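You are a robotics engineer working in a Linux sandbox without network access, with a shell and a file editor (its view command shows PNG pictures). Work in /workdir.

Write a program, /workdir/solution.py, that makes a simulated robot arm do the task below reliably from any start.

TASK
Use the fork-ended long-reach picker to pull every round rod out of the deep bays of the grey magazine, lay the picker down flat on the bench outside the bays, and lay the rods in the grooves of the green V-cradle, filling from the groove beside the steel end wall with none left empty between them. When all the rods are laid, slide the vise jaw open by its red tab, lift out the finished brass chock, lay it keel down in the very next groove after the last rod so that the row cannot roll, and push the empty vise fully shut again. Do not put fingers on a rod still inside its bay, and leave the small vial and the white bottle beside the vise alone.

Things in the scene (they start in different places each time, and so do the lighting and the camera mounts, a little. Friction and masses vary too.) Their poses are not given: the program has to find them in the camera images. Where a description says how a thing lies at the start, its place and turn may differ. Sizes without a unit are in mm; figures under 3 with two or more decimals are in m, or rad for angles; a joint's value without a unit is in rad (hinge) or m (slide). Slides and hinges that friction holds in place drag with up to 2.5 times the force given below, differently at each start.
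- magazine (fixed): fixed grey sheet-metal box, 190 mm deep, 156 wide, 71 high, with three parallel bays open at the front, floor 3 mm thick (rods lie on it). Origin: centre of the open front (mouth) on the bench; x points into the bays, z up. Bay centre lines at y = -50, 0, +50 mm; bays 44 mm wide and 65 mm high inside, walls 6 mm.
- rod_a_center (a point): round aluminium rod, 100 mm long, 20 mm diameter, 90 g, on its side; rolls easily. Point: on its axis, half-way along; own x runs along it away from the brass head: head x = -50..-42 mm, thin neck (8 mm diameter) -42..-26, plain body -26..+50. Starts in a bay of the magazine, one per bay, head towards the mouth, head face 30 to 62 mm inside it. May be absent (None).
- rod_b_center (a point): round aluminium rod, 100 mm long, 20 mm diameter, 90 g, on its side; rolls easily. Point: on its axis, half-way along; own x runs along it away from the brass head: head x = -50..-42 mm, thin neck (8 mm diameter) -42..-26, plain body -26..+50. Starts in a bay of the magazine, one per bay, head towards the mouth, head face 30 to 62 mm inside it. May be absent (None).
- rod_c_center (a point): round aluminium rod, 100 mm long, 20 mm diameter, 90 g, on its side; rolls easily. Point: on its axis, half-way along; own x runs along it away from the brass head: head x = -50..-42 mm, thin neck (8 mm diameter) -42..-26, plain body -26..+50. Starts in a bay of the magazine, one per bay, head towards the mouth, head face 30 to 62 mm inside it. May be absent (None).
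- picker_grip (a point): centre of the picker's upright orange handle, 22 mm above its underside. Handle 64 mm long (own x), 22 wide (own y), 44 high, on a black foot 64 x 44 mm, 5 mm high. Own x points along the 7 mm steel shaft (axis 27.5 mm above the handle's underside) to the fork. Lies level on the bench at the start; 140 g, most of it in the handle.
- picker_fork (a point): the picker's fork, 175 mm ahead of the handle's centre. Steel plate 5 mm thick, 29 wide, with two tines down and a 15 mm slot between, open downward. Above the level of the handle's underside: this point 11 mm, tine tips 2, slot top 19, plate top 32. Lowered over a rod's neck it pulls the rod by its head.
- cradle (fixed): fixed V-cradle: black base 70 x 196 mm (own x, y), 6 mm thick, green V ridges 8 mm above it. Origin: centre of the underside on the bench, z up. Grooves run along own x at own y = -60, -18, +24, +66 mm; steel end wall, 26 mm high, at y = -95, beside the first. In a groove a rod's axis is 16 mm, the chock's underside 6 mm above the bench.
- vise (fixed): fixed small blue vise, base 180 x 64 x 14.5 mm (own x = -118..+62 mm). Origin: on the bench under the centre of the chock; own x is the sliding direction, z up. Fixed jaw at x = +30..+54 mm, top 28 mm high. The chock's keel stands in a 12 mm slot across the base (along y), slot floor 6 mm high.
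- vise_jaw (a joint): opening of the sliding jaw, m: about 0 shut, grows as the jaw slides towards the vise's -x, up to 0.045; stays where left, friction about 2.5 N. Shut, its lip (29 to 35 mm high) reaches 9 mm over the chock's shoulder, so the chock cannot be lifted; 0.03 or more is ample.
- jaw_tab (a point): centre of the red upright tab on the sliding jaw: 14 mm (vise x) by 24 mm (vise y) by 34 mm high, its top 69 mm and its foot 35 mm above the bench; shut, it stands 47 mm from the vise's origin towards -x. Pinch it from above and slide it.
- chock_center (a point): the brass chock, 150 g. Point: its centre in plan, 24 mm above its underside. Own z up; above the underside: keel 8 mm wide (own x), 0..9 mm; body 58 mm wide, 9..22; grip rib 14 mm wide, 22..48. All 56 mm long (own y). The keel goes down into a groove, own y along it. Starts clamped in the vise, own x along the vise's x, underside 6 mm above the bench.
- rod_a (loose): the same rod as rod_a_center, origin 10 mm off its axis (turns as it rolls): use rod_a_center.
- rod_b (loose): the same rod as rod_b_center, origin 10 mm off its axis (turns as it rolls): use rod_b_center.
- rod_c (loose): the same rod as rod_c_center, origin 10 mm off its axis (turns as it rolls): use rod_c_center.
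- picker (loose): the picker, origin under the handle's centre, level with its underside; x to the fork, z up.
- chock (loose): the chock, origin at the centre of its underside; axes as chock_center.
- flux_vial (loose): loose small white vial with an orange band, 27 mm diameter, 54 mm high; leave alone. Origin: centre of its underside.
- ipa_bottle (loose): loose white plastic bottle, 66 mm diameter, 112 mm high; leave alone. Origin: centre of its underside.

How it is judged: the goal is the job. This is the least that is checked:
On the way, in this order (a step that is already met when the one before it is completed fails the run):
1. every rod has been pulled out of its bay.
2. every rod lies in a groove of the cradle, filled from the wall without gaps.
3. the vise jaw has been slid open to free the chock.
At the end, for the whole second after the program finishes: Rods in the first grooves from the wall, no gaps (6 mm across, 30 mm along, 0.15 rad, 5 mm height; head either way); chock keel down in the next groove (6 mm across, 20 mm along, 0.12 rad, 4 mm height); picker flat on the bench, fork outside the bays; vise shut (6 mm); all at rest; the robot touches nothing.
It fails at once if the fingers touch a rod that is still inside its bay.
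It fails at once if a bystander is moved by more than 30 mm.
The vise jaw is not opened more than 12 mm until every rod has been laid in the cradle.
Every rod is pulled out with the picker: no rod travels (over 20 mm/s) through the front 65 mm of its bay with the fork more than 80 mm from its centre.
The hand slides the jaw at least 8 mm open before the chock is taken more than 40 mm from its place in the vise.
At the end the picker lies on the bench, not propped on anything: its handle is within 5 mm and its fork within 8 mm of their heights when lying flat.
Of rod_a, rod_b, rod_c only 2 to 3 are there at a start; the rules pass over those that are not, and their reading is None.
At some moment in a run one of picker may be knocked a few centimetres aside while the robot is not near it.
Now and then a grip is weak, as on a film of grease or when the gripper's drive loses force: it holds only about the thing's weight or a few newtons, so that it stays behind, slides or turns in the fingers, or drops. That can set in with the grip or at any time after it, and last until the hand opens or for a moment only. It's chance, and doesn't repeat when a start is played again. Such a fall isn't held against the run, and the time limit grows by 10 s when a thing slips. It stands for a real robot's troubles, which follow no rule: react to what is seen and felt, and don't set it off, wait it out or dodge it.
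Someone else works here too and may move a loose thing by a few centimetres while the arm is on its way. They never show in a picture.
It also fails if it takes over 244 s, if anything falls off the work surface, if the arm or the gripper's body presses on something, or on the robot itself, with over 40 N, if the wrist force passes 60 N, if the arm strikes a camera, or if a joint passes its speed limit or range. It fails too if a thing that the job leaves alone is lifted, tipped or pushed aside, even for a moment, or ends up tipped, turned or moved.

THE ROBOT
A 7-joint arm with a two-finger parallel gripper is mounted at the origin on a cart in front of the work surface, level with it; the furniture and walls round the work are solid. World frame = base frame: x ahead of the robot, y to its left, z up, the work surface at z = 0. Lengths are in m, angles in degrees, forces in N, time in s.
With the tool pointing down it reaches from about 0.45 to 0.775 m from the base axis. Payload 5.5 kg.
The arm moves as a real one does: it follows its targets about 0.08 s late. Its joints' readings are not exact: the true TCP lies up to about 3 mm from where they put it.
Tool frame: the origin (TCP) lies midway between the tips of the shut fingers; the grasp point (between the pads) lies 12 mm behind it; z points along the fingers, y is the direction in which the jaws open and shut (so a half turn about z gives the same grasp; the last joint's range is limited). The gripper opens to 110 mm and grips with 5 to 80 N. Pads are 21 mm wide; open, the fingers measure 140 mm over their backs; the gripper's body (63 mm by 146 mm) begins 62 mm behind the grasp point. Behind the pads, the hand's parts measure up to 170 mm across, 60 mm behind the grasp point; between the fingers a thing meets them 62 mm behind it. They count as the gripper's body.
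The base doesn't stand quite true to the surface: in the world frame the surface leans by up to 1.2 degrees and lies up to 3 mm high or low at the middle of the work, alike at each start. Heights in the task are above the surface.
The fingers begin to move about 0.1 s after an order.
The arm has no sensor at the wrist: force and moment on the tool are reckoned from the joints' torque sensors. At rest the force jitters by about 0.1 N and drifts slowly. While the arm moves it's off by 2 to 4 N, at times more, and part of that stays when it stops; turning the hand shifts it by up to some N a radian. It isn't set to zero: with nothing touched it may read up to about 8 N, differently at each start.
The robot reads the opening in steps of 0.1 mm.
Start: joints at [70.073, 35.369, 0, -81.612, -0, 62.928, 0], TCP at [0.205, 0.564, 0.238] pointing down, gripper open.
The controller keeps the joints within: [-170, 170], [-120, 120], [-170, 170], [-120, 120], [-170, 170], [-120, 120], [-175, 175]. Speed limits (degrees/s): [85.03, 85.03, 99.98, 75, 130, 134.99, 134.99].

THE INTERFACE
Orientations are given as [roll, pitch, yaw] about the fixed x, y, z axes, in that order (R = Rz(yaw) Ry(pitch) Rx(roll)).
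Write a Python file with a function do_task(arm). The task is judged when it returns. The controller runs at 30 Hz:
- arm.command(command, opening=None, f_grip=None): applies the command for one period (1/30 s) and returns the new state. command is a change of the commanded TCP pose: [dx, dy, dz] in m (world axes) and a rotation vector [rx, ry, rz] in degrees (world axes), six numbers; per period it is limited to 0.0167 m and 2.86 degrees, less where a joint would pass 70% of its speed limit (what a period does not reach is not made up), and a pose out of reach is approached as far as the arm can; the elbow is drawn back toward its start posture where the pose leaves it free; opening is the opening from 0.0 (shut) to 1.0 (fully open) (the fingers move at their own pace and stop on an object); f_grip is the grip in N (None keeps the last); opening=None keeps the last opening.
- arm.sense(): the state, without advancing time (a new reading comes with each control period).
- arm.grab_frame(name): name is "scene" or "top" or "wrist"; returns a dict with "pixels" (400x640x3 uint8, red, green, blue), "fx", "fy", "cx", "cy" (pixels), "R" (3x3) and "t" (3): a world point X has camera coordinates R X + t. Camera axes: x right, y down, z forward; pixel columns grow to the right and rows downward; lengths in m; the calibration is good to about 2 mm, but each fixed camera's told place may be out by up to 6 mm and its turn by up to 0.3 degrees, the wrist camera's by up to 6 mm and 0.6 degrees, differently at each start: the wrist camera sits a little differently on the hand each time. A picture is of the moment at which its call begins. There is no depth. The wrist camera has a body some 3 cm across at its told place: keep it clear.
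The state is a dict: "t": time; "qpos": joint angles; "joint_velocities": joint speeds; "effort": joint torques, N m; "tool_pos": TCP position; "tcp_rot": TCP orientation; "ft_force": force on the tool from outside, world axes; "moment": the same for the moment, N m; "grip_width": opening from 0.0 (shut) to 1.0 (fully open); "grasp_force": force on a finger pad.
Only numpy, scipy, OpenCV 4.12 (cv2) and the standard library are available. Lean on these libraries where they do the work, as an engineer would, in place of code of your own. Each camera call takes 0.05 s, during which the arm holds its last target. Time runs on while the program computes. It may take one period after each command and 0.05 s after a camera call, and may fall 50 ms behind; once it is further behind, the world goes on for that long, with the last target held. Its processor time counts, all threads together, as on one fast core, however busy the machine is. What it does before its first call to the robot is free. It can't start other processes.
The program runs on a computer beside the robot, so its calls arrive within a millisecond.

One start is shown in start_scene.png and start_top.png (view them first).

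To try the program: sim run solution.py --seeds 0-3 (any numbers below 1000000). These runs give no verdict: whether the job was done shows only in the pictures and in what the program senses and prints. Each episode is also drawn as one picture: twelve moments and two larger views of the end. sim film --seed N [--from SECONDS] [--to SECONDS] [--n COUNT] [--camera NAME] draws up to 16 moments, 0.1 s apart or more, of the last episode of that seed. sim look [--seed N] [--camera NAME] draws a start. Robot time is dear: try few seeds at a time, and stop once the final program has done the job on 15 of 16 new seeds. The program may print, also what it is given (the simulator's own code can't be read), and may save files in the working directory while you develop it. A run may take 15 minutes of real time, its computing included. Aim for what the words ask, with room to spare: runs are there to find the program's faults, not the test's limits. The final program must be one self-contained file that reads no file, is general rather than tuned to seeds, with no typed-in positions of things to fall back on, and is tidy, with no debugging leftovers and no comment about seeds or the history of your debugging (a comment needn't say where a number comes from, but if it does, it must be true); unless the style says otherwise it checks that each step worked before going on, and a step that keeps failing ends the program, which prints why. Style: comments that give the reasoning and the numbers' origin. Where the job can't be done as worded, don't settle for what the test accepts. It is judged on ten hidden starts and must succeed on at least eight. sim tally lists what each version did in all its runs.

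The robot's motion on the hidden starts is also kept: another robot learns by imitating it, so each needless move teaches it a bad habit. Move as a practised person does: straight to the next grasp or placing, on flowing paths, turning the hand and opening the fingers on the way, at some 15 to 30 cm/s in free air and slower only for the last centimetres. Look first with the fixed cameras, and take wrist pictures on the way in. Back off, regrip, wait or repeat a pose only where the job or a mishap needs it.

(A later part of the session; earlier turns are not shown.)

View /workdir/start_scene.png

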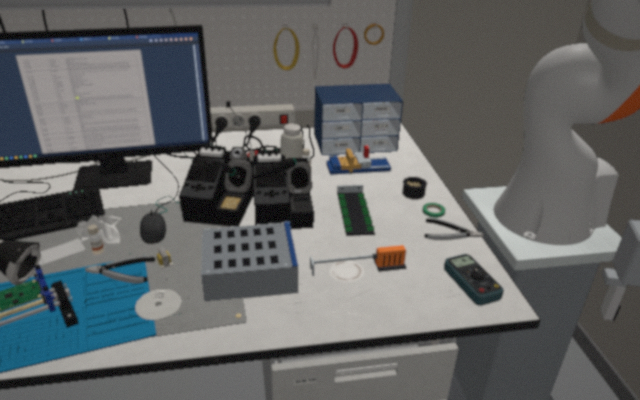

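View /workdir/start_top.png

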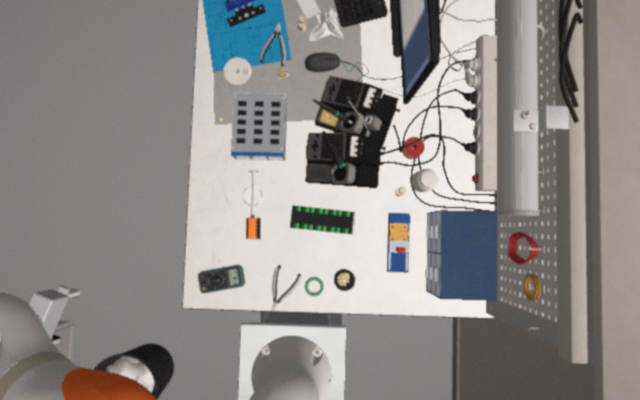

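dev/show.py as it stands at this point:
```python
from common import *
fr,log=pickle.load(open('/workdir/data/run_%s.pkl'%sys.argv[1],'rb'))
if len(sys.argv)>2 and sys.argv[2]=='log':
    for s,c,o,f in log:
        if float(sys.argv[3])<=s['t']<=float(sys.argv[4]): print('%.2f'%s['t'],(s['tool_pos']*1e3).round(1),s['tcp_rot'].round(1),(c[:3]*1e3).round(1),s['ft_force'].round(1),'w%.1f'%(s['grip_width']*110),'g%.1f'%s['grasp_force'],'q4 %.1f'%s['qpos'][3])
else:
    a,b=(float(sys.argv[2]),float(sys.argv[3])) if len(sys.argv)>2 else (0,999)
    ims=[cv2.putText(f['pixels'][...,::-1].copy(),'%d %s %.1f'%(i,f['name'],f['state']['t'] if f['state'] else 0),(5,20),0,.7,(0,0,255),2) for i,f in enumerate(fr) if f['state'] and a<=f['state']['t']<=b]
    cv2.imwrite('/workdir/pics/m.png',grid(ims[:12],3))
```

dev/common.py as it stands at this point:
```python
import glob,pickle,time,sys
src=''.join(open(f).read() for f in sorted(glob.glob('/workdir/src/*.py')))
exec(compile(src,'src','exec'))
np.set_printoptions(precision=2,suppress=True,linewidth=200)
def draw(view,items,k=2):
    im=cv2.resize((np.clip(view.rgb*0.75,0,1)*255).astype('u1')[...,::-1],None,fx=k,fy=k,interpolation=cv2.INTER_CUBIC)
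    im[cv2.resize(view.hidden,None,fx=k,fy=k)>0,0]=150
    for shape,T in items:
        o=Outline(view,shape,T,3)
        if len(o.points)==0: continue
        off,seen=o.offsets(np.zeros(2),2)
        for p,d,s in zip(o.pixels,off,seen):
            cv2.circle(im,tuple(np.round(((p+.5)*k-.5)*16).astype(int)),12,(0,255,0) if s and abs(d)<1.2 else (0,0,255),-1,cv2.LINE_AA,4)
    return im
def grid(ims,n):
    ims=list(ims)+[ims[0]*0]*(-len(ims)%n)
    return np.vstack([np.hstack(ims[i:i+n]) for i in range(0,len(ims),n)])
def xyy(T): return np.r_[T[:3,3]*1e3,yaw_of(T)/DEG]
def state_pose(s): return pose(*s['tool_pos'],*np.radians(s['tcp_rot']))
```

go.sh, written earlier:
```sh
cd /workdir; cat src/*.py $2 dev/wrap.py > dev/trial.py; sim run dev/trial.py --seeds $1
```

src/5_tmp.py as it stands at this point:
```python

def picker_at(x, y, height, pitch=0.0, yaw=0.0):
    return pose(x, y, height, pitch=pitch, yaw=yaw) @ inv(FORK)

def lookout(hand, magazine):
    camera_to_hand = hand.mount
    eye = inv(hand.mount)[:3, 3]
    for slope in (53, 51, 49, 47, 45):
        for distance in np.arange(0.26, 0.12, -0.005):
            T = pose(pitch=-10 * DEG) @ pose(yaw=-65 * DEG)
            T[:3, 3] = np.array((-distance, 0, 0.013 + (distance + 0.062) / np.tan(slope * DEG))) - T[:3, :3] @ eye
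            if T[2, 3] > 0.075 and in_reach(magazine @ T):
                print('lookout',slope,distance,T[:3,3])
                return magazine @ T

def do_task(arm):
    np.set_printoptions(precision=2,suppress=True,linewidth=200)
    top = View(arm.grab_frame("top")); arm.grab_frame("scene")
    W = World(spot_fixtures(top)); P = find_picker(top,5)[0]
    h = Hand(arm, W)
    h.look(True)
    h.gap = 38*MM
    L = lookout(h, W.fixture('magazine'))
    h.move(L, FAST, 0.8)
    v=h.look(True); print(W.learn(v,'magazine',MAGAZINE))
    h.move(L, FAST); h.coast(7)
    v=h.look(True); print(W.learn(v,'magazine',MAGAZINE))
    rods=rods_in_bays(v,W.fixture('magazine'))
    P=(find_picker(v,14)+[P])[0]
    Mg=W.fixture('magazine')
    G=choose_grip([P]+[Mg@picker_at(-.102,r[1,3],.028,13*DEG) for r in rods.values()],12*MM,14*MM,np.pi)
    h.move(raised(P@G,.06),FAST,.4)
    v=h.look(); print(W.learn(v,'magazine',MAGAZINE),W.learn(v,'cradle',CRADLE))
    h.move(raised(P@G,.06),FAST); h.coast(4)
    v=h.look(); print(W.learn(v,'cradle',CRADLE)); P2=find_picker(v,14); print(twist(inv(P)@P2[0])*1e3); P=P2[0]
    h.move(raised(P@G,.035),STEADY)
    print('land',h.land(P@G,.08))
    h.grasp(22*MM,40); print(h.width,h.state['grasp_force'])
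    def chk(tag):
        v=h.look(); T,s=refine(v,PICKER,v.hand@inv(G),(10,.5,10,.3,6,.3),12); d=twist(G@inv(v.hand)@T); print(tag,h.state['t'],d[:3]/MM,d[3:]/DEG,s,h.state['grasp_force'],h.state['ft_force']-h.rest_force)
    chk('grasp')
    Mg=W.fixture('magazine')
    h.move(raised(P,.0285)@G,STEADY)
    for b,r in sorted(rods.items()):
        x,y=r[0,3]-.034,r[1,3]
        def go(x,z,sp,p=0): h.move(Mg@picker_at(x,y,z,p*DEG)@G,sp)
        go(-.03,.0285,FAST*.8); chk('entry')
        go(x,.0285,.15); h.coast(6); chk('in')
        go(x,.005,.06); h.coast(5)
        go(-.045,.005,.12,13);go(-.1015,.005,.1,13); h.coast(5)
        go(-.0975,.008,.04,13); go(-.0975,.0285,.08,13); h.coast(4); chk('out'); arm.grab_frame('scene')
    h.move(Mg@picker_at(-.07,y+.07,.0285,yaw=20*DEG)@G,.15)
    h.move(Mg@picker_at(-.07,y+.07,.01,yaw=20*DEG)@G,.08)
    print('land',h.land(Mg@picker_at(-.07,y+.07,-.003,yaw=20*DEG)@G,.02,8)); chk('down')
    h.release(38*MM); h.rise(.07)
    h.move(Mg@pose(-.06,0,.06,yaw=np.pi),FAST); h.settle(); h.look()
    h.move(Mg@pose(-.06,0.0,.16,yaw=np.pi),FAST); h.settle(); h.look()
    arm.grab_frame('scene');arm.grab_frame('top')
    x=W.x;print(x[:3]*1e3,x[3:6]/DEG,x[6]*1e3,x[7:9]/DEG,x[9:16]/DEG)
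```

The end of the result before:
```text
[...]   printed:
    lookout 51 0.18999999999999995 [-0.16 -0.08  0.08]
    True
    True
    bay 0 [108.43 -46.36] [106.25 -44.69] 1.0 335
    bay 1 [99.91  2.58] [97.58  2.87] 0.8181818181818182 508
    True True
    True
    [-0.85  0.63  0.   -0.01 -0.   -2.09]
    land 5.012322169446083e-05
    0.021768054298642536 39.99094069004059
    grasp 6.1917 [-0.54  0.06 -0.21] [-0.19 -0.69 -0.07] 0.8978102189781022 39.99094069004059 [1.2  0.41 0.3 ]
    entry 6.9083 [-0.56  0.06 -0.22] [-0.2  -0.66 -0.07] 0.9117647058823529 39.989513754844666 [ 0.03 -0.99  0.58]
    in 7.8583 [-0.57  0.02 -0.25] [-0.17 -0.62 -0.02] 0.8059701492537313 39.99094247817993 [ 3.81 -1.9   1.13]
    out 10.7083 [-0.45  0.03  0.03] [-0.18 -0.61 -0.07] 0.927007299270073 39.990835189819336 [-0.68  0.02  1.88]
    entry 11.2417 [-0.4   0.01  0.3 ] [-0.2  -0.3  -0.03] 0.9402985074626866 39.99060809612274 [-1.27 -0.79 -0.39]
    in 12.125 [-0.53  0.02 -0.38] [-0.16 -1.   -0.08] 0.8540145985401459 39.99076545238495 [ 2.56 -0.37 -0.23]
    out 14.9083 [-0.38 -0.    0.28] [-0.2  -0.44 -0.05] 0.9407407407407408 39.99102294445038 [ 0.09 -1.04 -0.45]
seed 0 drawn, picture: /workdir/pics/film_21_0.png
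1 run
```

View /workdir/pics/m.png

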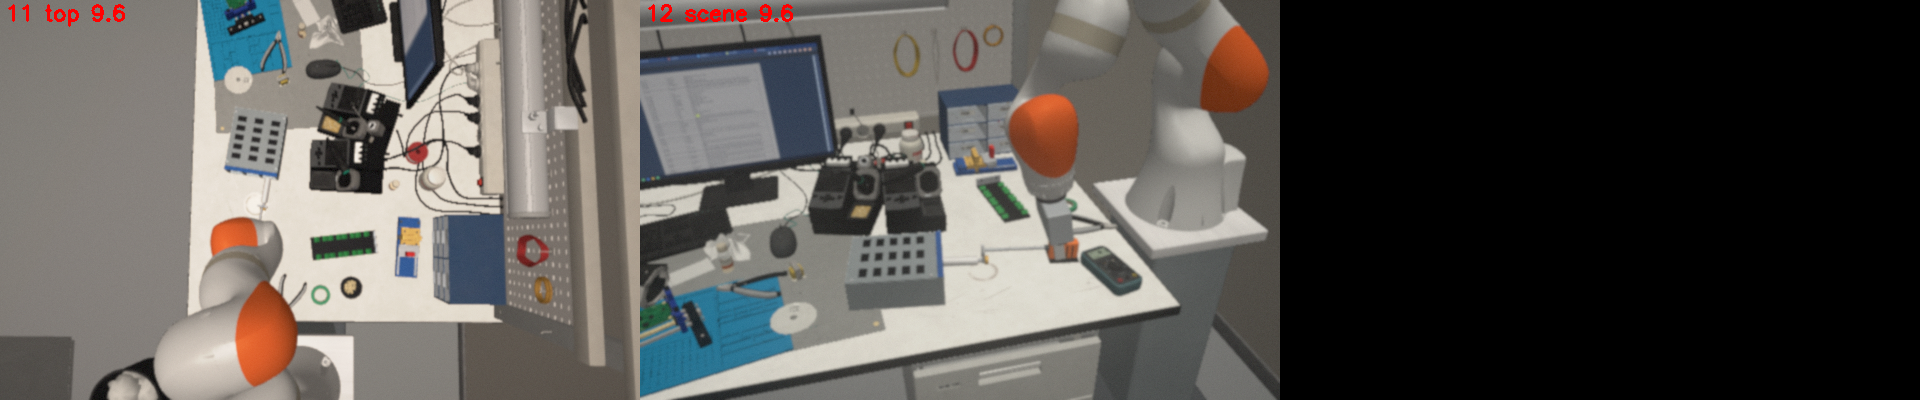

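```bash
cd /workdir; sim film --seed 0 --from 14.9 --to 16.5 --n 8 --camera wrist
```

View /workdir/pics/film_21_0.png

```text
picture: /workdir/pics/part_0_0.png
```

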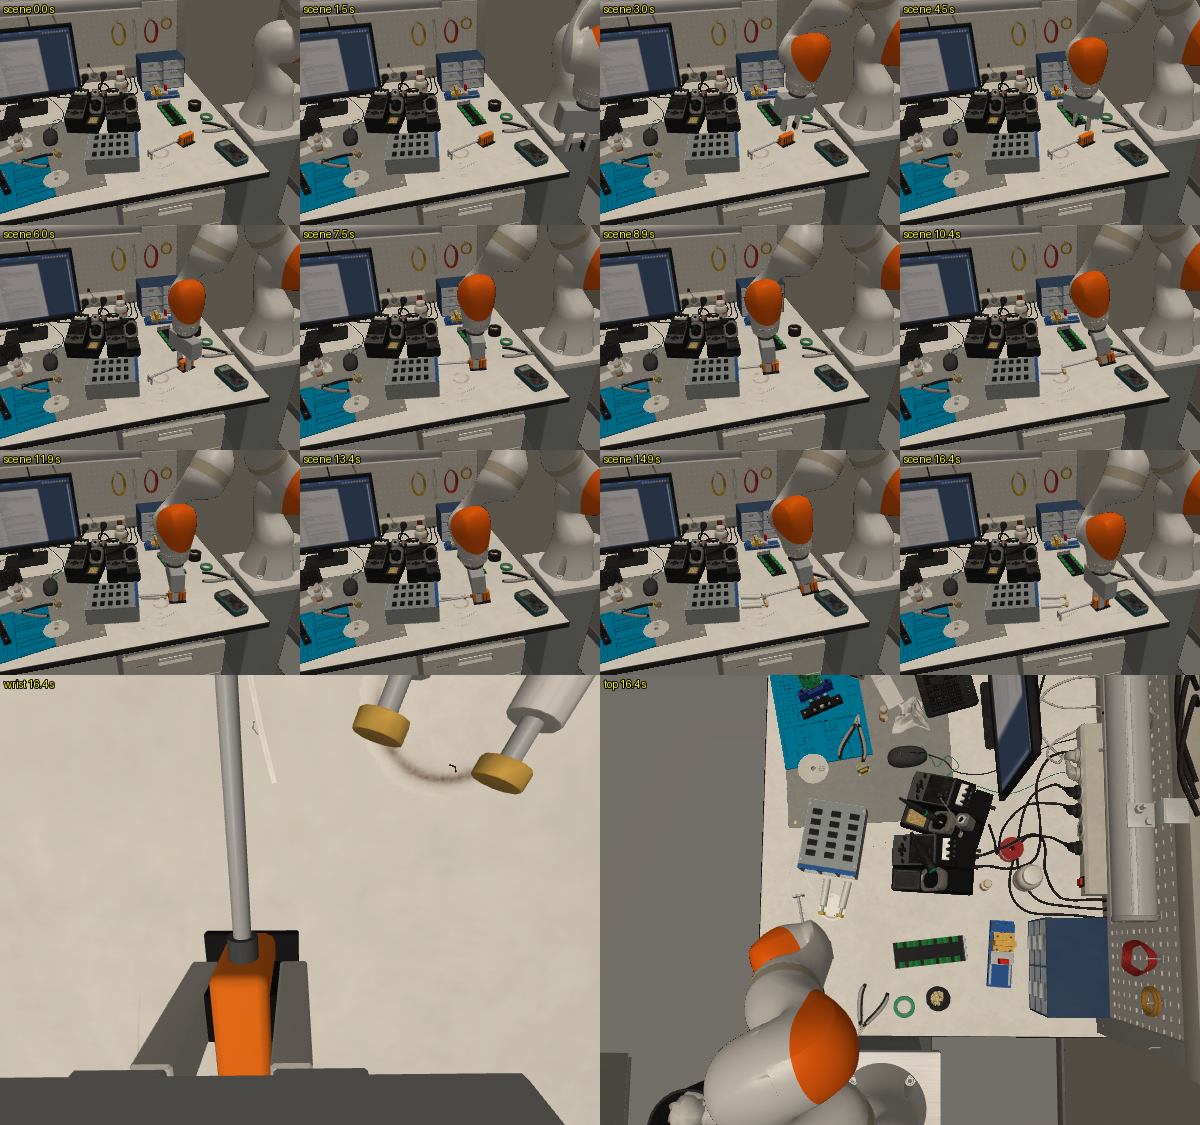

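```bash
cd /workdir; python3 - <<'E'
p='src/5_tmp.py';s=open(p).read()
s=s.replace("print('land',h.land(Mg@picker_at(-.07,y+.07,-.003,yaw=20*DEG)@G,.02,8)); chk('down')","""h.move(Mg@picker_at(-.07,y+.07,.005,yaw=20*DEG)@G,.03); h.settle(); t0=h.state['t']
    print('land',h.land(Mg@picker_at(-.07,y+.07,-.003,yaw=20*DEG)@G,.005,8),t0,h.state['t'],(h.at@inv(G))[2,3]); chk('down')""")
s=s.replace("h.grasp(22*MM,40)","h.grasp(22*MM,20)")
s=s.replace("    arm.grab_frame('scene');arm.grab_frame('top')","""    arm.grab_frame('scene');arm.grab_frame('top')
    h.gap=0.01;h.move(Mg@pose(-.15,-0.03,.03,yaw=np.pi),FAST);h.move(Mg@pose(-.15,-0.03,.005,yaw=np.pi),SLOW);h.settle();t0=h.state['t']
    print('touch',h.land(Mg@pose(-.15,-0.03,-.004,yaw=np.pi),.005,6),t0,h.state['t'],h.at[2,3]);h.rise(.03)""")
open(p,'w').write(s)
E
sh dev/go.sh 0
```

```text
seed 0: ran (23.92 s, 0.16 s of it while the program computed)
  peaks (forces smoothed over 0.04 s; joint_speed as a share of its limit): {'wrist_N': 15.18, 'joint_speed': 0.53}
  printed:
    lookout 51 0.18999999999999995 [-0.16 -0.08  0.08]
    True
    True
    bay 0 [108.45 -46.22] [106.25 -44.69] 1.0 332
    bay 1 [100.16   2.6 ] [97.59  2.88] 0.8636363636363636 511
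    True True
    True
    [-0.86  0.63 -0.01 -0.01  0.   -2.07]
    land 4.9990570079009336e-05
    0.021878552036199095 19.991434514522552
    grasp 5.625 [-0.49  0.06 -0.14] [-0.16 -0.71 -0.06] 0.9044117647058824 19.991434514522552 [ 0.7  -0.29  0.61]
    entry 6.3417 [-0.49  0.06 -0.09] [-0.17 -0.61 -0.06] 0.9057971014492754 19.989455938339233 [ 1.92 -0.4  -1.03]
    in 7.2917 [ 0.41  0.04 -2.21] [-0.14 -1.98 -0.01] 0.8085106382978723 19.999632239341736 [ 1.46 -3.07 -0.95]
    out 10.1417 [ 0.54  0.05 -2.03] [-0.16 -2.18 -0.08] 0.9290780141843972 19.9997940659523 [1.33 1.17 0.23]
    entry 10.675 [ 0.62  0.03 -1.71] [-0.18 -1.95 -0.07] 0.9154929577464789 19.99956250190735 [-1.06  0.41 -0.35]
    in 11.5583 [ 0.5   0.03 -2.27] [-0.12 -2.41 -0.08] 0.8794326241134752 19.999482929706573 [1.78 0.78 0.57]
    out 14.3417 [ 0.6   0.01 -1.73] [-0.18 -1.94 -0.06] 0.9357142857142857 19.99950796365738 [ 0.33 -1.09 -0.27]
    land 0.005281890081372721 15.6083 16.475 0.0022578956929971018
    down 16.475 [ 0.39  0.02 -1.97] [-0.12 -1.9  -0.03] 0.9214285714285714 20.00045657157898 [-0.48  0.69  5.18]
    touch 0.004526661455796286 20.925 22.1583 0.0005021752933601509
    [ 3.39  3.66 -0.45] [-0.32 -0.36 -0.29] -0.5163328515643806 [0.52 0.7 ] [ 0.   -0.04  0.04  0.07  0.14 -0.07  0.07]
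    /workdir/data/run_952212.pkl t=22.4
seed 0 drawn, picture: /workdir/pics/film_22_0.png
1 run
```

```bash
cd /workdir; python3 dev/show.py 952212 log 6.3 7.4;echo;python3 dev/show.py 952212 log 16.1 16.7; echo; python3 dev/show.py 952212 log 21.7 22.3; python3 dev/show.py 952212 6 99
```

View /workdir/pics/m.png

```text
6.31 [431.4 113.3  43.7] [ 179.5   -0.8 -170.6] [-0.4  2.4  0.1] [ 3.1 -0.4 -3.2] w21.9 g20.0 q4 -113.3
6.34 [431.1 115.6  43.8] [ 179.5   -0.8 -173.1] [-0.4  2.3  0.1] [ 5.  -0.5 -4.4] w21.9 g20.0 q4 -113.3
6.42 [430.3 120.2  44. ] [ 179.6   -0.9 -177.4] [-0.2  2.2  0.1] [ 2.1 -1.1 -3.1] w21.9 g20.0 q4 -113.2
6.46 [430.2 121.3  44. ] [ 179.6   -0.9 -178.8] [0.2 1.9 0.1] [ 2.9 -2.1 -3.5] w21.9 g20.0 q4 -113.2
6.49 [430.2 122.8  44.1] [179.6  -0.9 179.4] [0.7 1.6 0.1] [ 2.5 -2.3 -3.3] w21.9 g20.0 q4 -113.1
6.53 [430.5 124.4  44.1] [179.6  -0.9 177.6] [1.5 1.1 0. ] [ 3.2 -2.6 -5.2] w21.9 g20.0 q4 -113.0
6.56 [431.3 126.   44.2] [179.7  -0.9 175.9] [2.3 0.6 0. ] [ 0.8 -0.9 -4.7] w21.9 g20.0 q4 -112.8
6.59 [432.7 127.1  44.2] [179.7  -0.9 174.5] [ 3.2  0.1 -0. ] [ 1.8 -0.8 -3.3] w21.9 g20.0 q4 -112.5
6.62 [435.  127.8  44.2] [179.7  -0.9 173.5] [ 3.9 -0.2 -0. ] [ 1.1 -0.6 -3.5] w21.9 g20.0 q4 -112.1
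6.66 [438.  128.   44.2] [179.7  -0.9 172.8] [ 4.4 -0.5 -0.1] [ 3.   0.9 -3.8] w21.9 g20.0 q4 -111.6
6.69 [441.8 128.   44.1] [179.7  -0.9 172.3] [ 4.8 -0.7 -0.1] [ 3.9 -0.1 -5.1] w21.9 g20.0 q4 -111.0
6.72 [446.  127.7  44.1] [179.7  -0.9 172.1] [ 5.  -0.7 -0.1] [ 3.3 -0.8 -4.9] w21.9 g20.0 q4 -110.3
6.76 [450.7 127.   44. ] [179.7  -0.9 172. ] [ 5.  -0.7 -0.1] [ 0.9 -1.1 -4.4] w21.9 g20.0 q4 -109.6
6.79 [455.5 126.3  43.9] [179.7  -0.9 171.9] [ 5.  -0.7 -0.1] [ 2.  -1.6 -4. ] w21.9 g20.0 q4 -108.8
6.83 [460.5 125.6  43.9] [179.7  -0.9 171.9] [ 5.  -0.7 -0.1] [ 4.7 -1.4 -4.5] w21.9 g20.0 q4 -108.0
6.86 [465.5 124.9  43.8] [179.7  -0.9 171.9] [ 5.  -0.7 -0.1] [ 3.6 -0.4 -3.5] w21.9 g20.0 q4 -107.2
6.89 [470.4 124.1  43.7] [179.7  -0.9 171.9] [ 4.9 -0.7 -0.1] [ 3.2 -1.5 -2. ] w21.9 g20.0 q4 -106.4
6.92 [475.4 123.4  43.7] [179.7  -0.9 171.9] [ 4.9 -0.7 -0.1] [ 3.6 -1.2 -4. ] w21.9 g20.0 q4 -105.6
6.96 [480.3 122.7  43.6] [179.7  -0.9 171.9] [ 4.9 -0.7 -0.1] [ 2.2 -3.  -4.1] w21.9 g12.5 q4 -104.8
6.99 [485.3 122.   43.5] [179.7  -0.9 171.9] [ 4.9 -0.7 -0.1] [ 3.8 -2.  -6. ] w21.9 g20.0 q4 -104.0
7.03 [490.2 121.2  43.4] [179.7  -0.9 171.9] [ 4.9 -0.7 -0.1] [ 3.8 -3.8 -5.9] w21.9 g20.0 q4 -103.2
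7.06 [495.2 120.5  43.4] [179.7  -0.9 171.9] [ 4.9 -0.7 -0.1] [ 2.3 -0.7 -3.2] w21.9 g20.0 q4 -102.3
7.09 [500.1 119.8  43.3] [179.7  -0.9 171.9] [ 4.9 -0.7 -0.1] [ 2.6 -0.4 -3.6] w21.9 g20.0 q4 -101.5
7.12 [505.  119.1  43.2] [179.7  -0.9 171.9] [ 4.6 -0.7 -0.1] [ 3.5 -0.7 -1.8] w21.9 g20.0 q4 -100.7
7.16 [509.8 118.4  43.2] [179.7  -0.9 171.9] [ 4.2 -0.6 -0.1] [ 5.1 -2.5 -2.9] w21.9 g20.0 q4 -99.8
7.19 [514.4 117.7  43.2] [179.7  -0.9 171.8] [ 3.6 -0.5 -0.1] [ 5.3 -0.5 -5.3] w21.9 g20.0 q4 -99.1
7.22 [518.5 117.1  43.1] [179.7  -0.9 171.8] [ 2.8 -0.4 -0. ] [ 5.7 -2.5 -4.8] w21.9 g20.0 q4 -98.3
7.26 [522.1 116.5  43. ] [179.7  -0.9 171.8] [ 2.  -0.3 -0. ] [ 5.7 -1.9 -5.1] w21.9 g20.0 q4 -97.7
7.29 [524.9 116.1  42.9] [179.7  -0.9 171.8] [ 1.3 -0.2 -0. ] [ 4.8 -4.  -4.7] w21.9 g20.0 q4 -97.2
7.38 [528.6 115.5  42.9] [179.8  -0.9 171.8] [ 0.7 -0.1 -0.1] [ 4.2 -2.6 -3.7] w21.9 g20.0 q4 -96.6

16.11 [407.9 195.6  20.3] [ 179.5   -0.7 -168.1] [-0.   0.  -0.2] [ 2.7  0.1 -4.4] w21.9 g20.0 q4 -112.0
16.14 [407.9 195.6  20.1] [ 179.5   -0.7 -168.1] [-0.   0.  -0.2] [ 2.6  0.  -4.4] w21.9 g20.0 q4 -112.0
16.18 [407.9 195.6  20. ] [ 179.5   -0.7 -168.1] [-0.   0.  -0.2] [ 3.   0.  -4.7] w21.9 g20.0 q4 -112.0
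16.21 [407.9 195.6  19.8] [ 179.5   -0.7 -168.1] [-0.   0.  -0.2] [ 2.9 -0.3 -4.5] w21.9 g20.0 q4 -112.0
16.24 [407.9 195.6  19.6] [ 179.5   -0.7 -168.1] [-0.   0.  -0.2] [ 2.9 -0.1 -3.5] w21.9 g20.0 q4 -112.0
16.27 [407.9 195.6  19.5] [ 179.5   -0.7 -168.1] [-0.   0.  -0.2] [ 3.1  0.  -3.6] w21.9 g20.0 q4 -112.0
16.31 [407.9 195.7  19.3] [ 179.5   -0.7 -168.1] [-0.   0.  -0.2] [ 2.3 -0.5 -3.6] w21.9 g20.0 q4 -112.0
16.34 [407.9 195.7  19.1] [ 179.5   -0.7 -168.1] [-0.   0.  -0.2] [ 2.4 -0.4  0.1] w21.9 g20.0 q4 -112.0
16.38 [407.9 195.7  19. ] [ 179.5   -0.7 -168.1] [-0.   0.  -0.2] [ 2.1 -0.5  4.5] w21.9 g20.0 q4 -112.0
16.41 [408.  195.7  18.9] [ 179.5   -0.7 -168.1] [0.  0.  0.4] [ 3.  -0.4  4.9] w21.9 g20.0 q4 -112.0
16.44 [408.  195.7  18.9] [ 179.5   -0.7 -168.1] [0. 0. 0.] [ 2.1 -0.6  3.4] w21.9 g20.0 q4 -112.0
16.48 [407.9 195.7  19. ] [ 179.5   -0.7 -168.1] [0. 0. 0.] [ 2.6 -0.4  1. ] w21.9 g20.0 q4 -112.0
16.56 [407.9 195.7  19. ] [ 179.5   -0.7 -168.1] [0. 0. 0.] [ 2.7 -0.5 -0.4] w21.9 g20.0 q4 -112.0
16.59 [407.9 195.7  19. ] [ 179.5   -0.7 -168.1] [-0.  0.  0.] [ 2.7 -0.5 -0.5] w21.9 g20.0 q4 -112.0
16.62 [407.9 195.7  19. ] [ 179.5   -0.7 -168.1] [-0. -0.  0.] [ 2.7 -0.4 -0.3] w21.9 g20.0 q4 -112.0
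16.66 [407.9 195.7  19. ] [ 179.5   -0.7 -168.1] [-0. -0.  0.] [ 2.9  0.  -2.7] w26.6 g0.0 q4 -112.0
16.69 [407.9 195.7  19. ] [ 179.5   -0.7 -168.1] [-0. -0.  0.] [ 2.7  0.1 -2.7] w32.4 g0.0 q4 -112.0

21.73 [473.1 138.7   3.5] [179.7  -0.9 171.9] [-0.   0.  -0.2] [ 3.9 -0.8 -3.4] w9.9 g0.0 q4 -104.6
21.76 [473.1 138.7   3.3] [179.7  -0.9 171.9] [-0.   0.  -0.2] [ 4.6  0.2 -3.1] w9.9 g0.0 q4 -104.6
21.79 [473.1 138.7   3.1] [179.7  -0.9 171.9] [-0.   0.  -0.2] [ 4.6  0.4 -2.8] w9.9 g0.0 q4 -104.6
21.82 [473.1 138.7   3. ] [179.7  -0.9 171.9] [-0.   0.  -0.2] [ 4.7 -0.1 -2.7] w9.9 g0.0 q4 -104.5
21.86 [473.1 138.7   2.8] [179.7  -0.9 171.9] [-0.   0.  -0.2] [ 4.5 -0.8 -2.7] w9.9 g0.0 q4 -104.5
21.89 [473.1 138.7   2.6] [179.7  -0.9 171.9] [-0.   0.  -0.2] [ 4.6 -1.1 -2.5] w9.9 g0.0 q4 -104.5
21.93 [473.1 138.7   2.5] [179.7  -0.9 171.9] [-0.   0.  -0.2] [ 4.4 -0.8 -1.7] w9.9 g0.0 q4 -104.5
21.96 [473.1 138.7   2.3] [179.7  -0.9 171.9] [-0.   0.  -0.2] [ 4.  -0.3 -2.5] w9.9 g0.0 q4 -104.5
21.99 [473.1 138.7   2.1] [179.7  -0.9 171.9] [-0.   0.  -0.2] [ 3.7 -0.6 -2.2] w9.9 g0.0 q4 -104.5
22.02 [473.1 138.7   2. ] [179.7  -0.9 171.9] [-0.   0.  -0.2] [ 3.7 -0.7 -2.2] w9.9 g0.0 q4 -104.5
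22.06 [473.1 138.7   1.8] [179.7  -0.9 171.9] [-0.   0.  -0.2] [ 0.8 -1.2 13. ] w10.1 g7.5 q4 -104.5
22.09 [473.1 138.7   1.8] [179.8  -0.9 171.9] [-0.  -0.   0.4] [-0.2 -1.5 18.2] w10.1 g10.2 q4 -104.5
22.12 [473.1 138.7   1.9] [179.8  -0.9 171.9] [ 0. -0.  0.] [ 1.6 -1.2  6.8] w10.1 g4.4 q4 -104.5
22.16 [473.1 138.7   1.9] [179.8  -0.9 171.9] [ 0. -0.  0.] [ 2.1 -1.1  3. ] w10.1 g2.6 q4 -104.5
22.19 [473.1 138.7   1.9] [179.8  -0.9 171.9] [ 0.  -0.   0.1] [ 2.7 -0.9  1.8] w10.1 g2.1 q4 -104.5
22.23 [473.1 138.7   1.9] [179.8  -0.9 171.9] [ 0.  -0.   0.4] [ 3.6 -0.6 -2.7] w10.1 g0.0 q4 -104.5
22.26 [473.1 138.7   2.1] [179.7  -0.9 171.9] [ 0.  -0.   0.8] [ 3.4 -0.8 -2.9] w10.1 g0.0 q4 -104.5
22.29 [473.1 138.7   2.5] [179.8  -0.9 171.9] [ 0.  -0.   1.3] [ 4.  -0.5 -3. ] w10.1 g0.0 q4 -104.5
```

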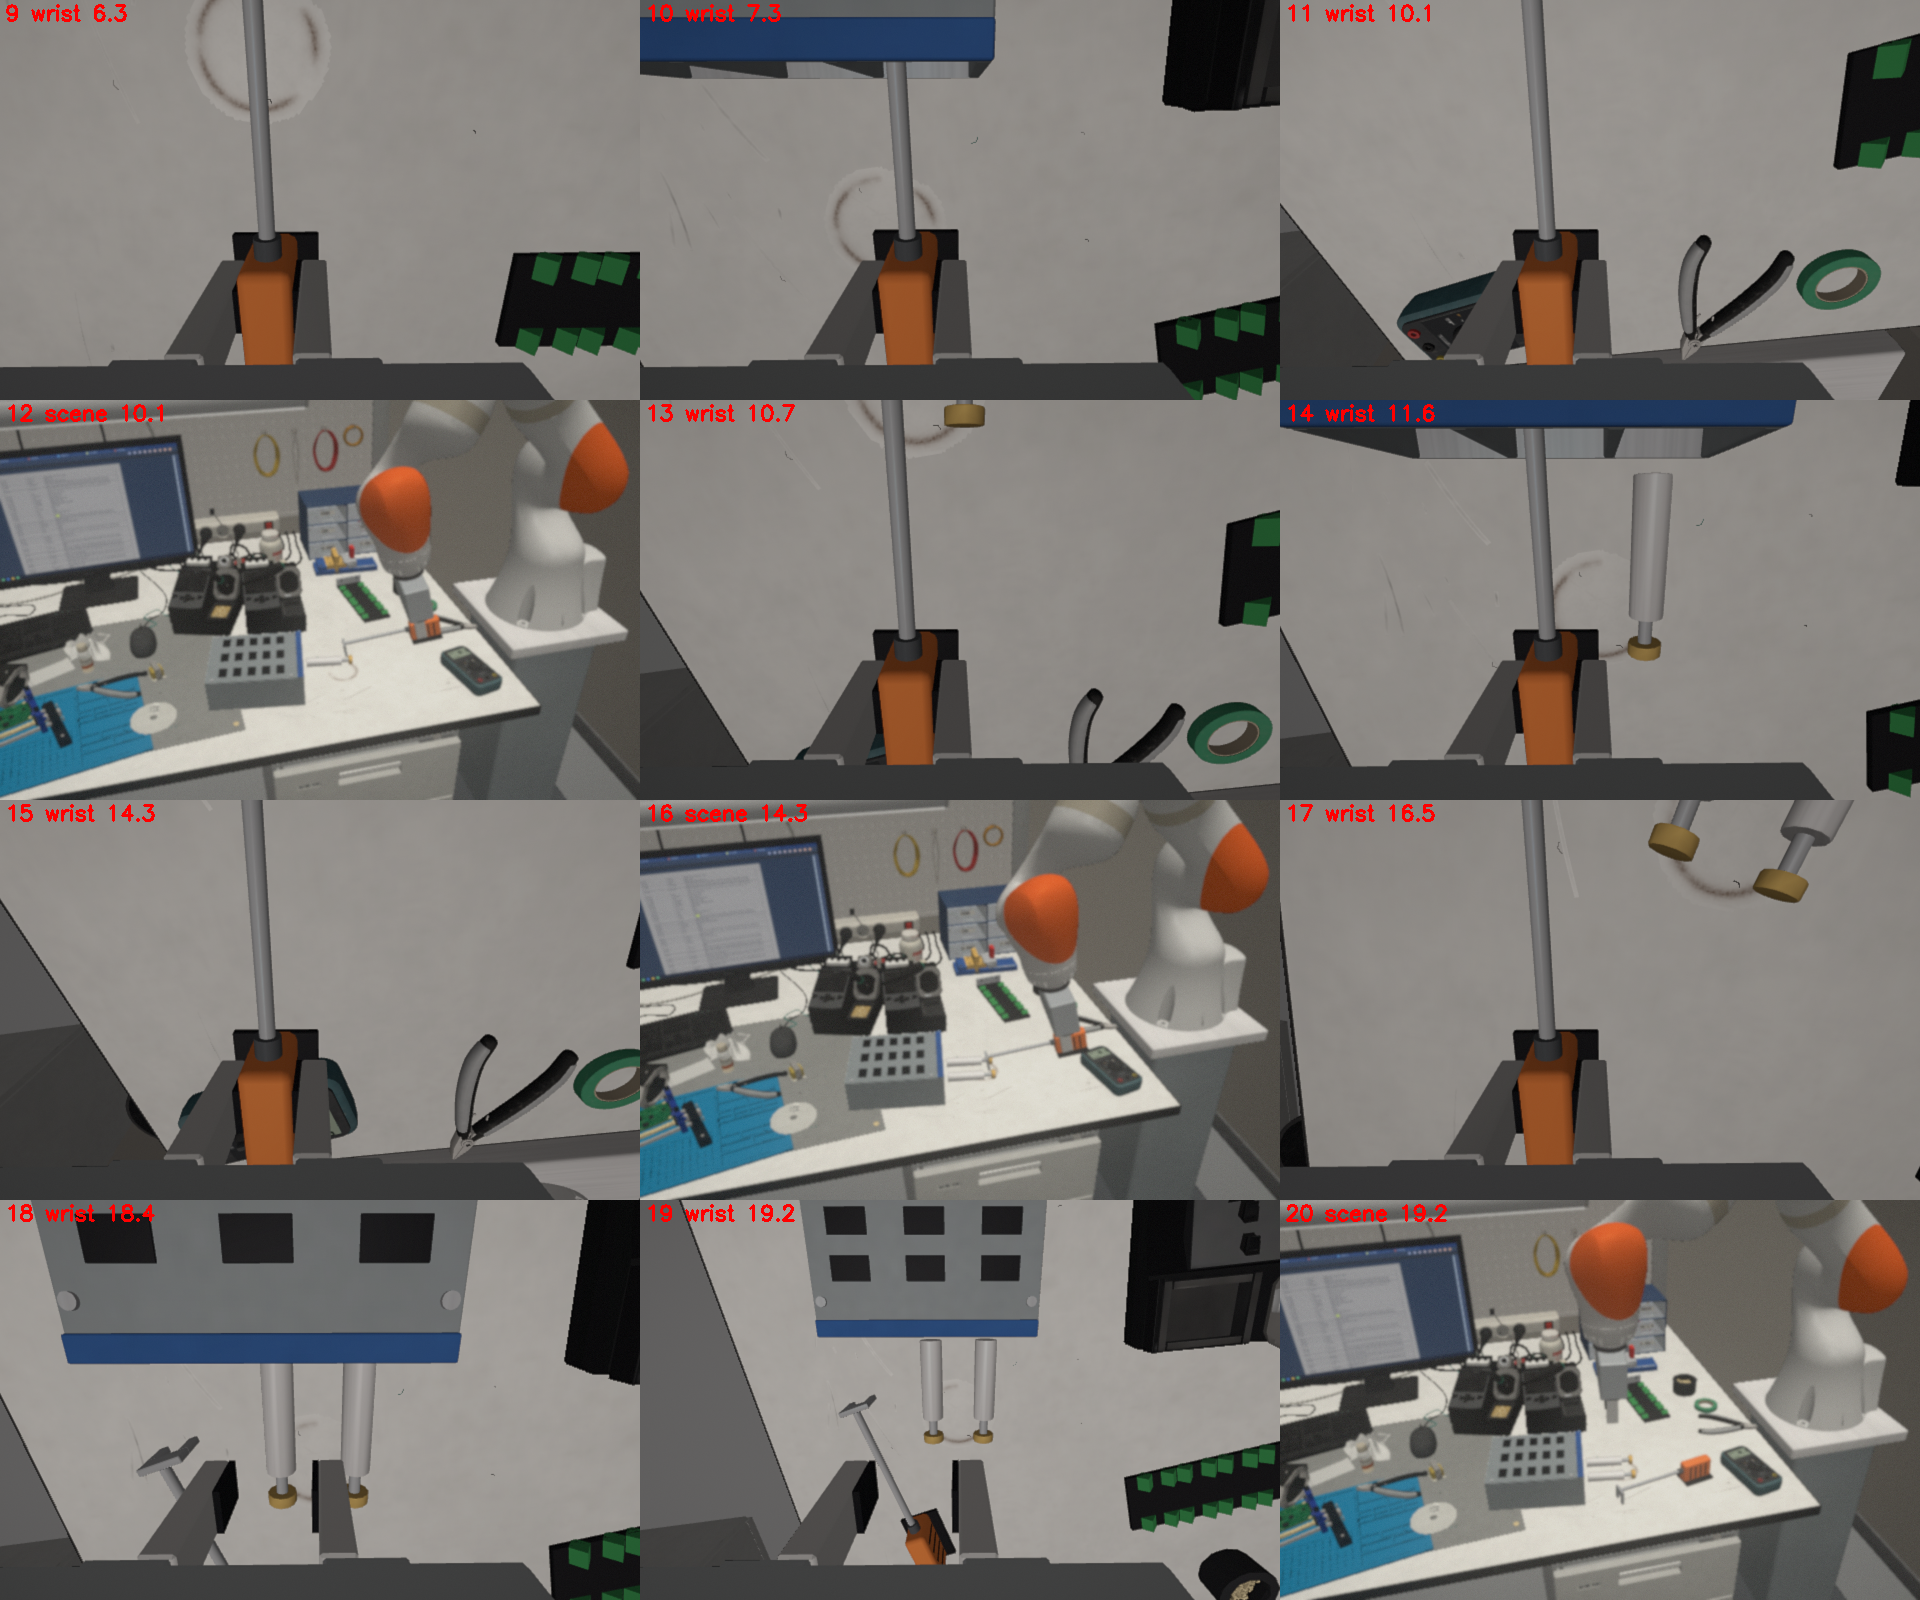

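```bash
cd /workdir; cp data/run_952212.pkl data/keep0.pkl; cat > dev/t_rod.py <<'E'
from common import *
fr,log=pickle.load(open('/workdir/data/keep0.pkl','rb'))
F=spot_fixtures(View(fr[0]));Mg=pose(.628,.147,yaw=-8.1*DEG)
for i in (1,12,16,20):
    v=View(fr[i]);T,s=refine(v,MAGAZINE,Mg,(10,10,2,0,0,1),8)
    Y=(v.rgb[...,0]-v.rgb[...,2])
    print(i,xyy(T),s,[round(float(v.sample(Y,apply(T,[(x*MM,y+dy*MM,.012) for x in range(-120,-95,2) for dy in range(-12,13,3)])).max()),2) for y in (-.045,.003,.05)])
ims=[]
for i in (14,18,19):
    f=fr[i];v=View(f);st=f['state'];v.cam=nudge(np.r_[np.array([3.39,3.66,-.45])*MM,np.array([-.32,-.36,-.29])*DEG])@v.told
    H=pose(*st['tool_pos'],*np.radians(st['tcp_rot']-(180,0,0)))
    for h in hand_hulls(st['grip_width']*.11): v.paint(v.hidden,apply(v.cam@H,h),255)
    v.paint(v.hidden,apply(v.cam@Mg,box((0,190),(-78,78),(0,73))),255)
    it=[]
    for c,_ in v.blobs('yellow',.012,(10,40),(3,32)):
        t=time.time();T,s=likeliest(v,ROD,[pose(*c,.012,yaw=a*DEG)@pose(x=.046) for a in range(0,360,12)],(8,8,1,0,0,10),8)
        print(i,xyy(inv(Mg)@T),s,time.time()-t);it.append((ROD,v.cam@T))
    ims.append(draw(v,it,1.5))
cv2.imwrite('/workdir/pics/m.png',grid(ims,2))
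E
python3 dev/t_rod.py
```

View /workdir/pics/m.png

```text
1 [621.5  147.05  -1.95  -8.04] 1.0 [0.01, 0.04, 0.01]
12 [621.43 146.9   -2.02  -8.05] 0.9901960784313726 [0.41, 0.04, 0.01]
16 [621.48 147.05  -1.88  -8.03] 0.9901960784313726 [0.33, 0.44, 0.01]
20 [621.46 147.22  -1.87  -8.09] 0.9852941176470589 [0.41, 0.44, 0.01]
14 [-60.23 -46.96   9.57  -0.32] 0.9056603773584906 0.06935524940490723
18 [-59.28 -46.94  10.49   1.37] 0.6021505376344086 0.06633663177490234
18 [-59.25   2.61  11.07  -0.23] 0.8938053097345132 0.06617045402526855
19 [-58.55   1.96  12.06  -0.2 ] 0.8765432098765432 0.06567907333374023
19 [-58.58 -47.68  12.04  -0.57] 0.8888888888888888 0.06513142585754395
```

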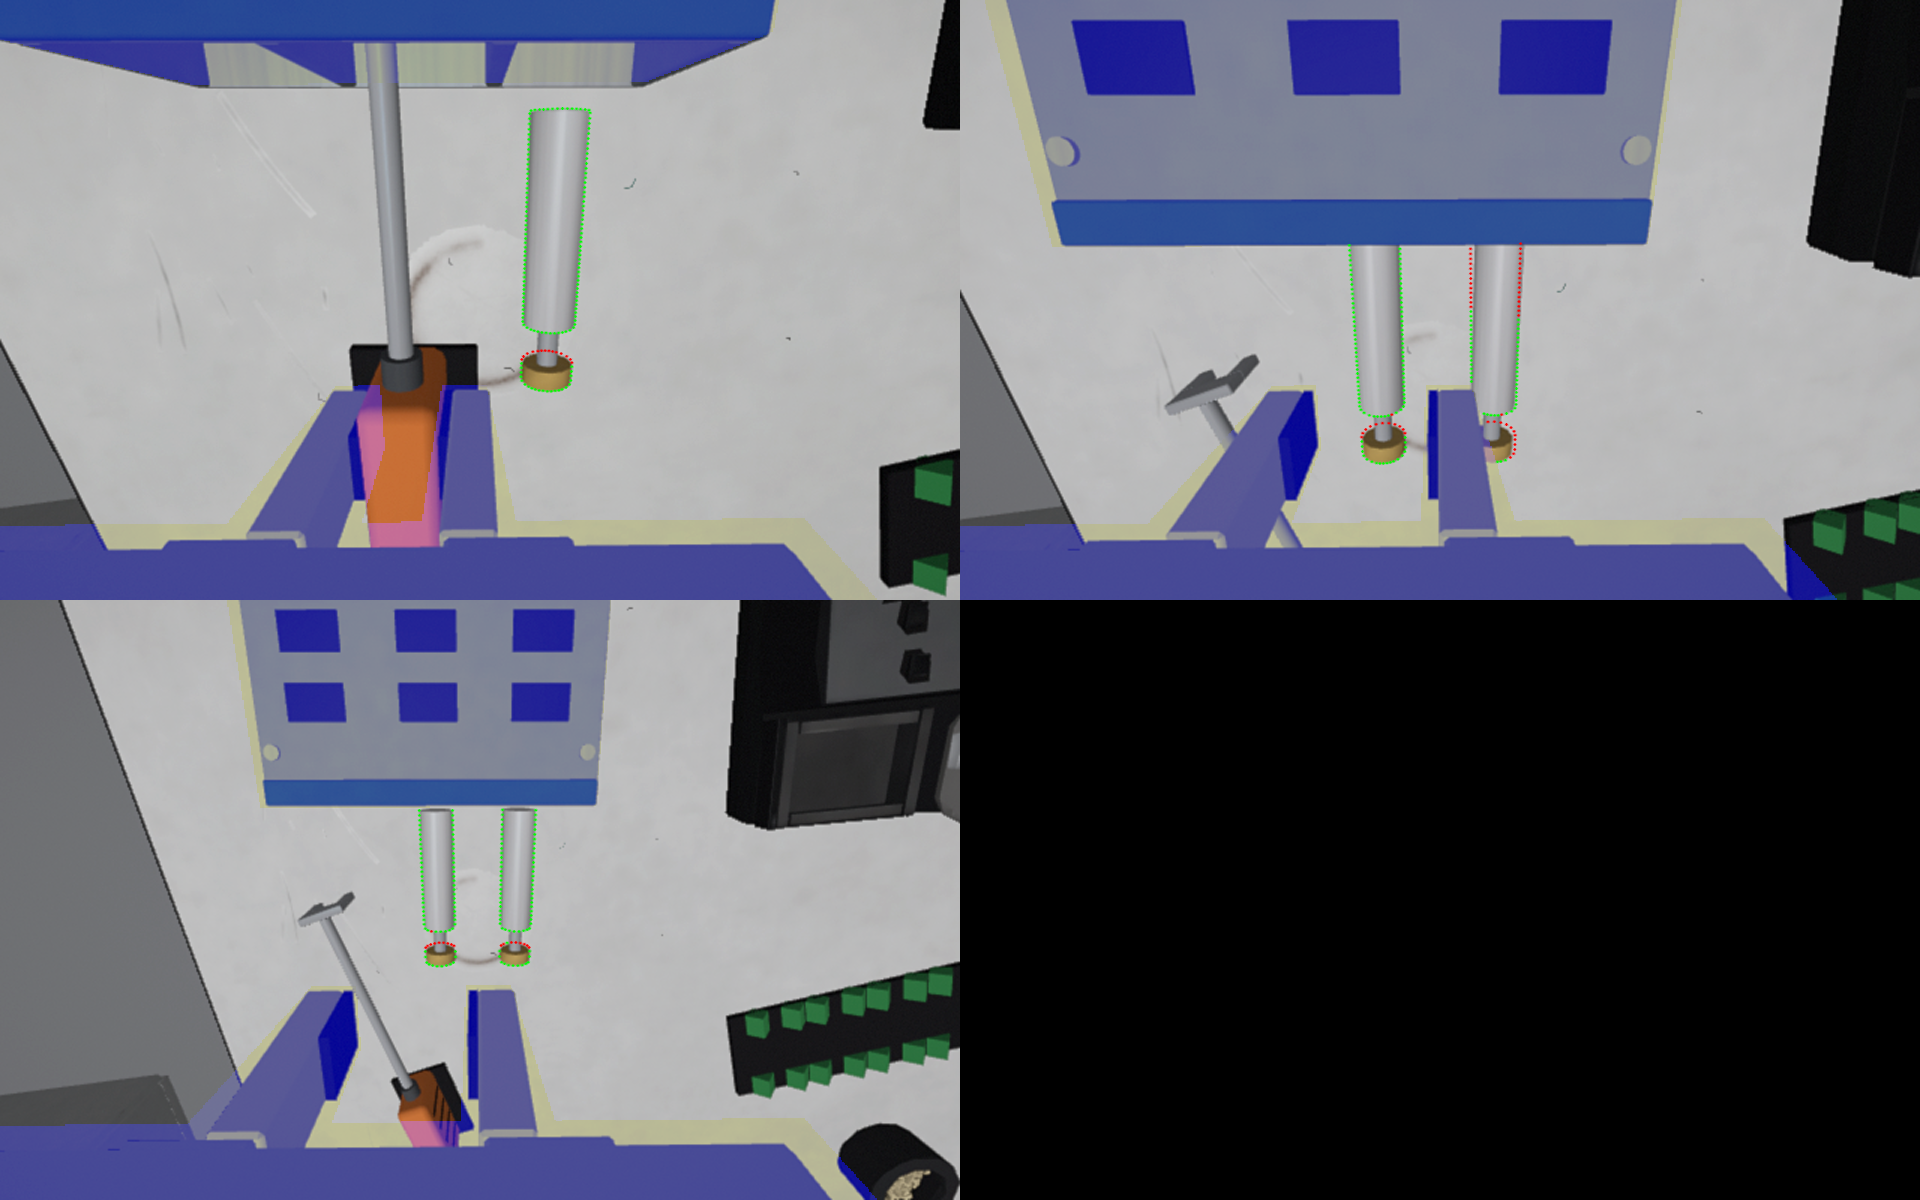

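```bash
cd /workdir; cat >> dev/t_rod.py <<'E'
v=View(fr[14]);st=fr[14]['state'];v.cam=nudge(np.r_[np.array([3.39,3.66,-.45])*MM,np.array([-.32,-.36,-.29])*DEG])@v.told
T,s=refine(v,ROD,Mg@pose(-.06,-.047,.01),(8,8,1,0,0,10),8)
a=draw(v,[(ROD,v.cam@T)],8)[1500:2200,2600:3300]
v=View(fr[17]);b=draw(v,[],5)[0:700,1700:2900]
cv2.imwrite('/workdir/pics/m.png',np.hstack([a,b]))
E
python3 dev/t_rod.py >/dev/null
```

View /workdir/pics/m.png

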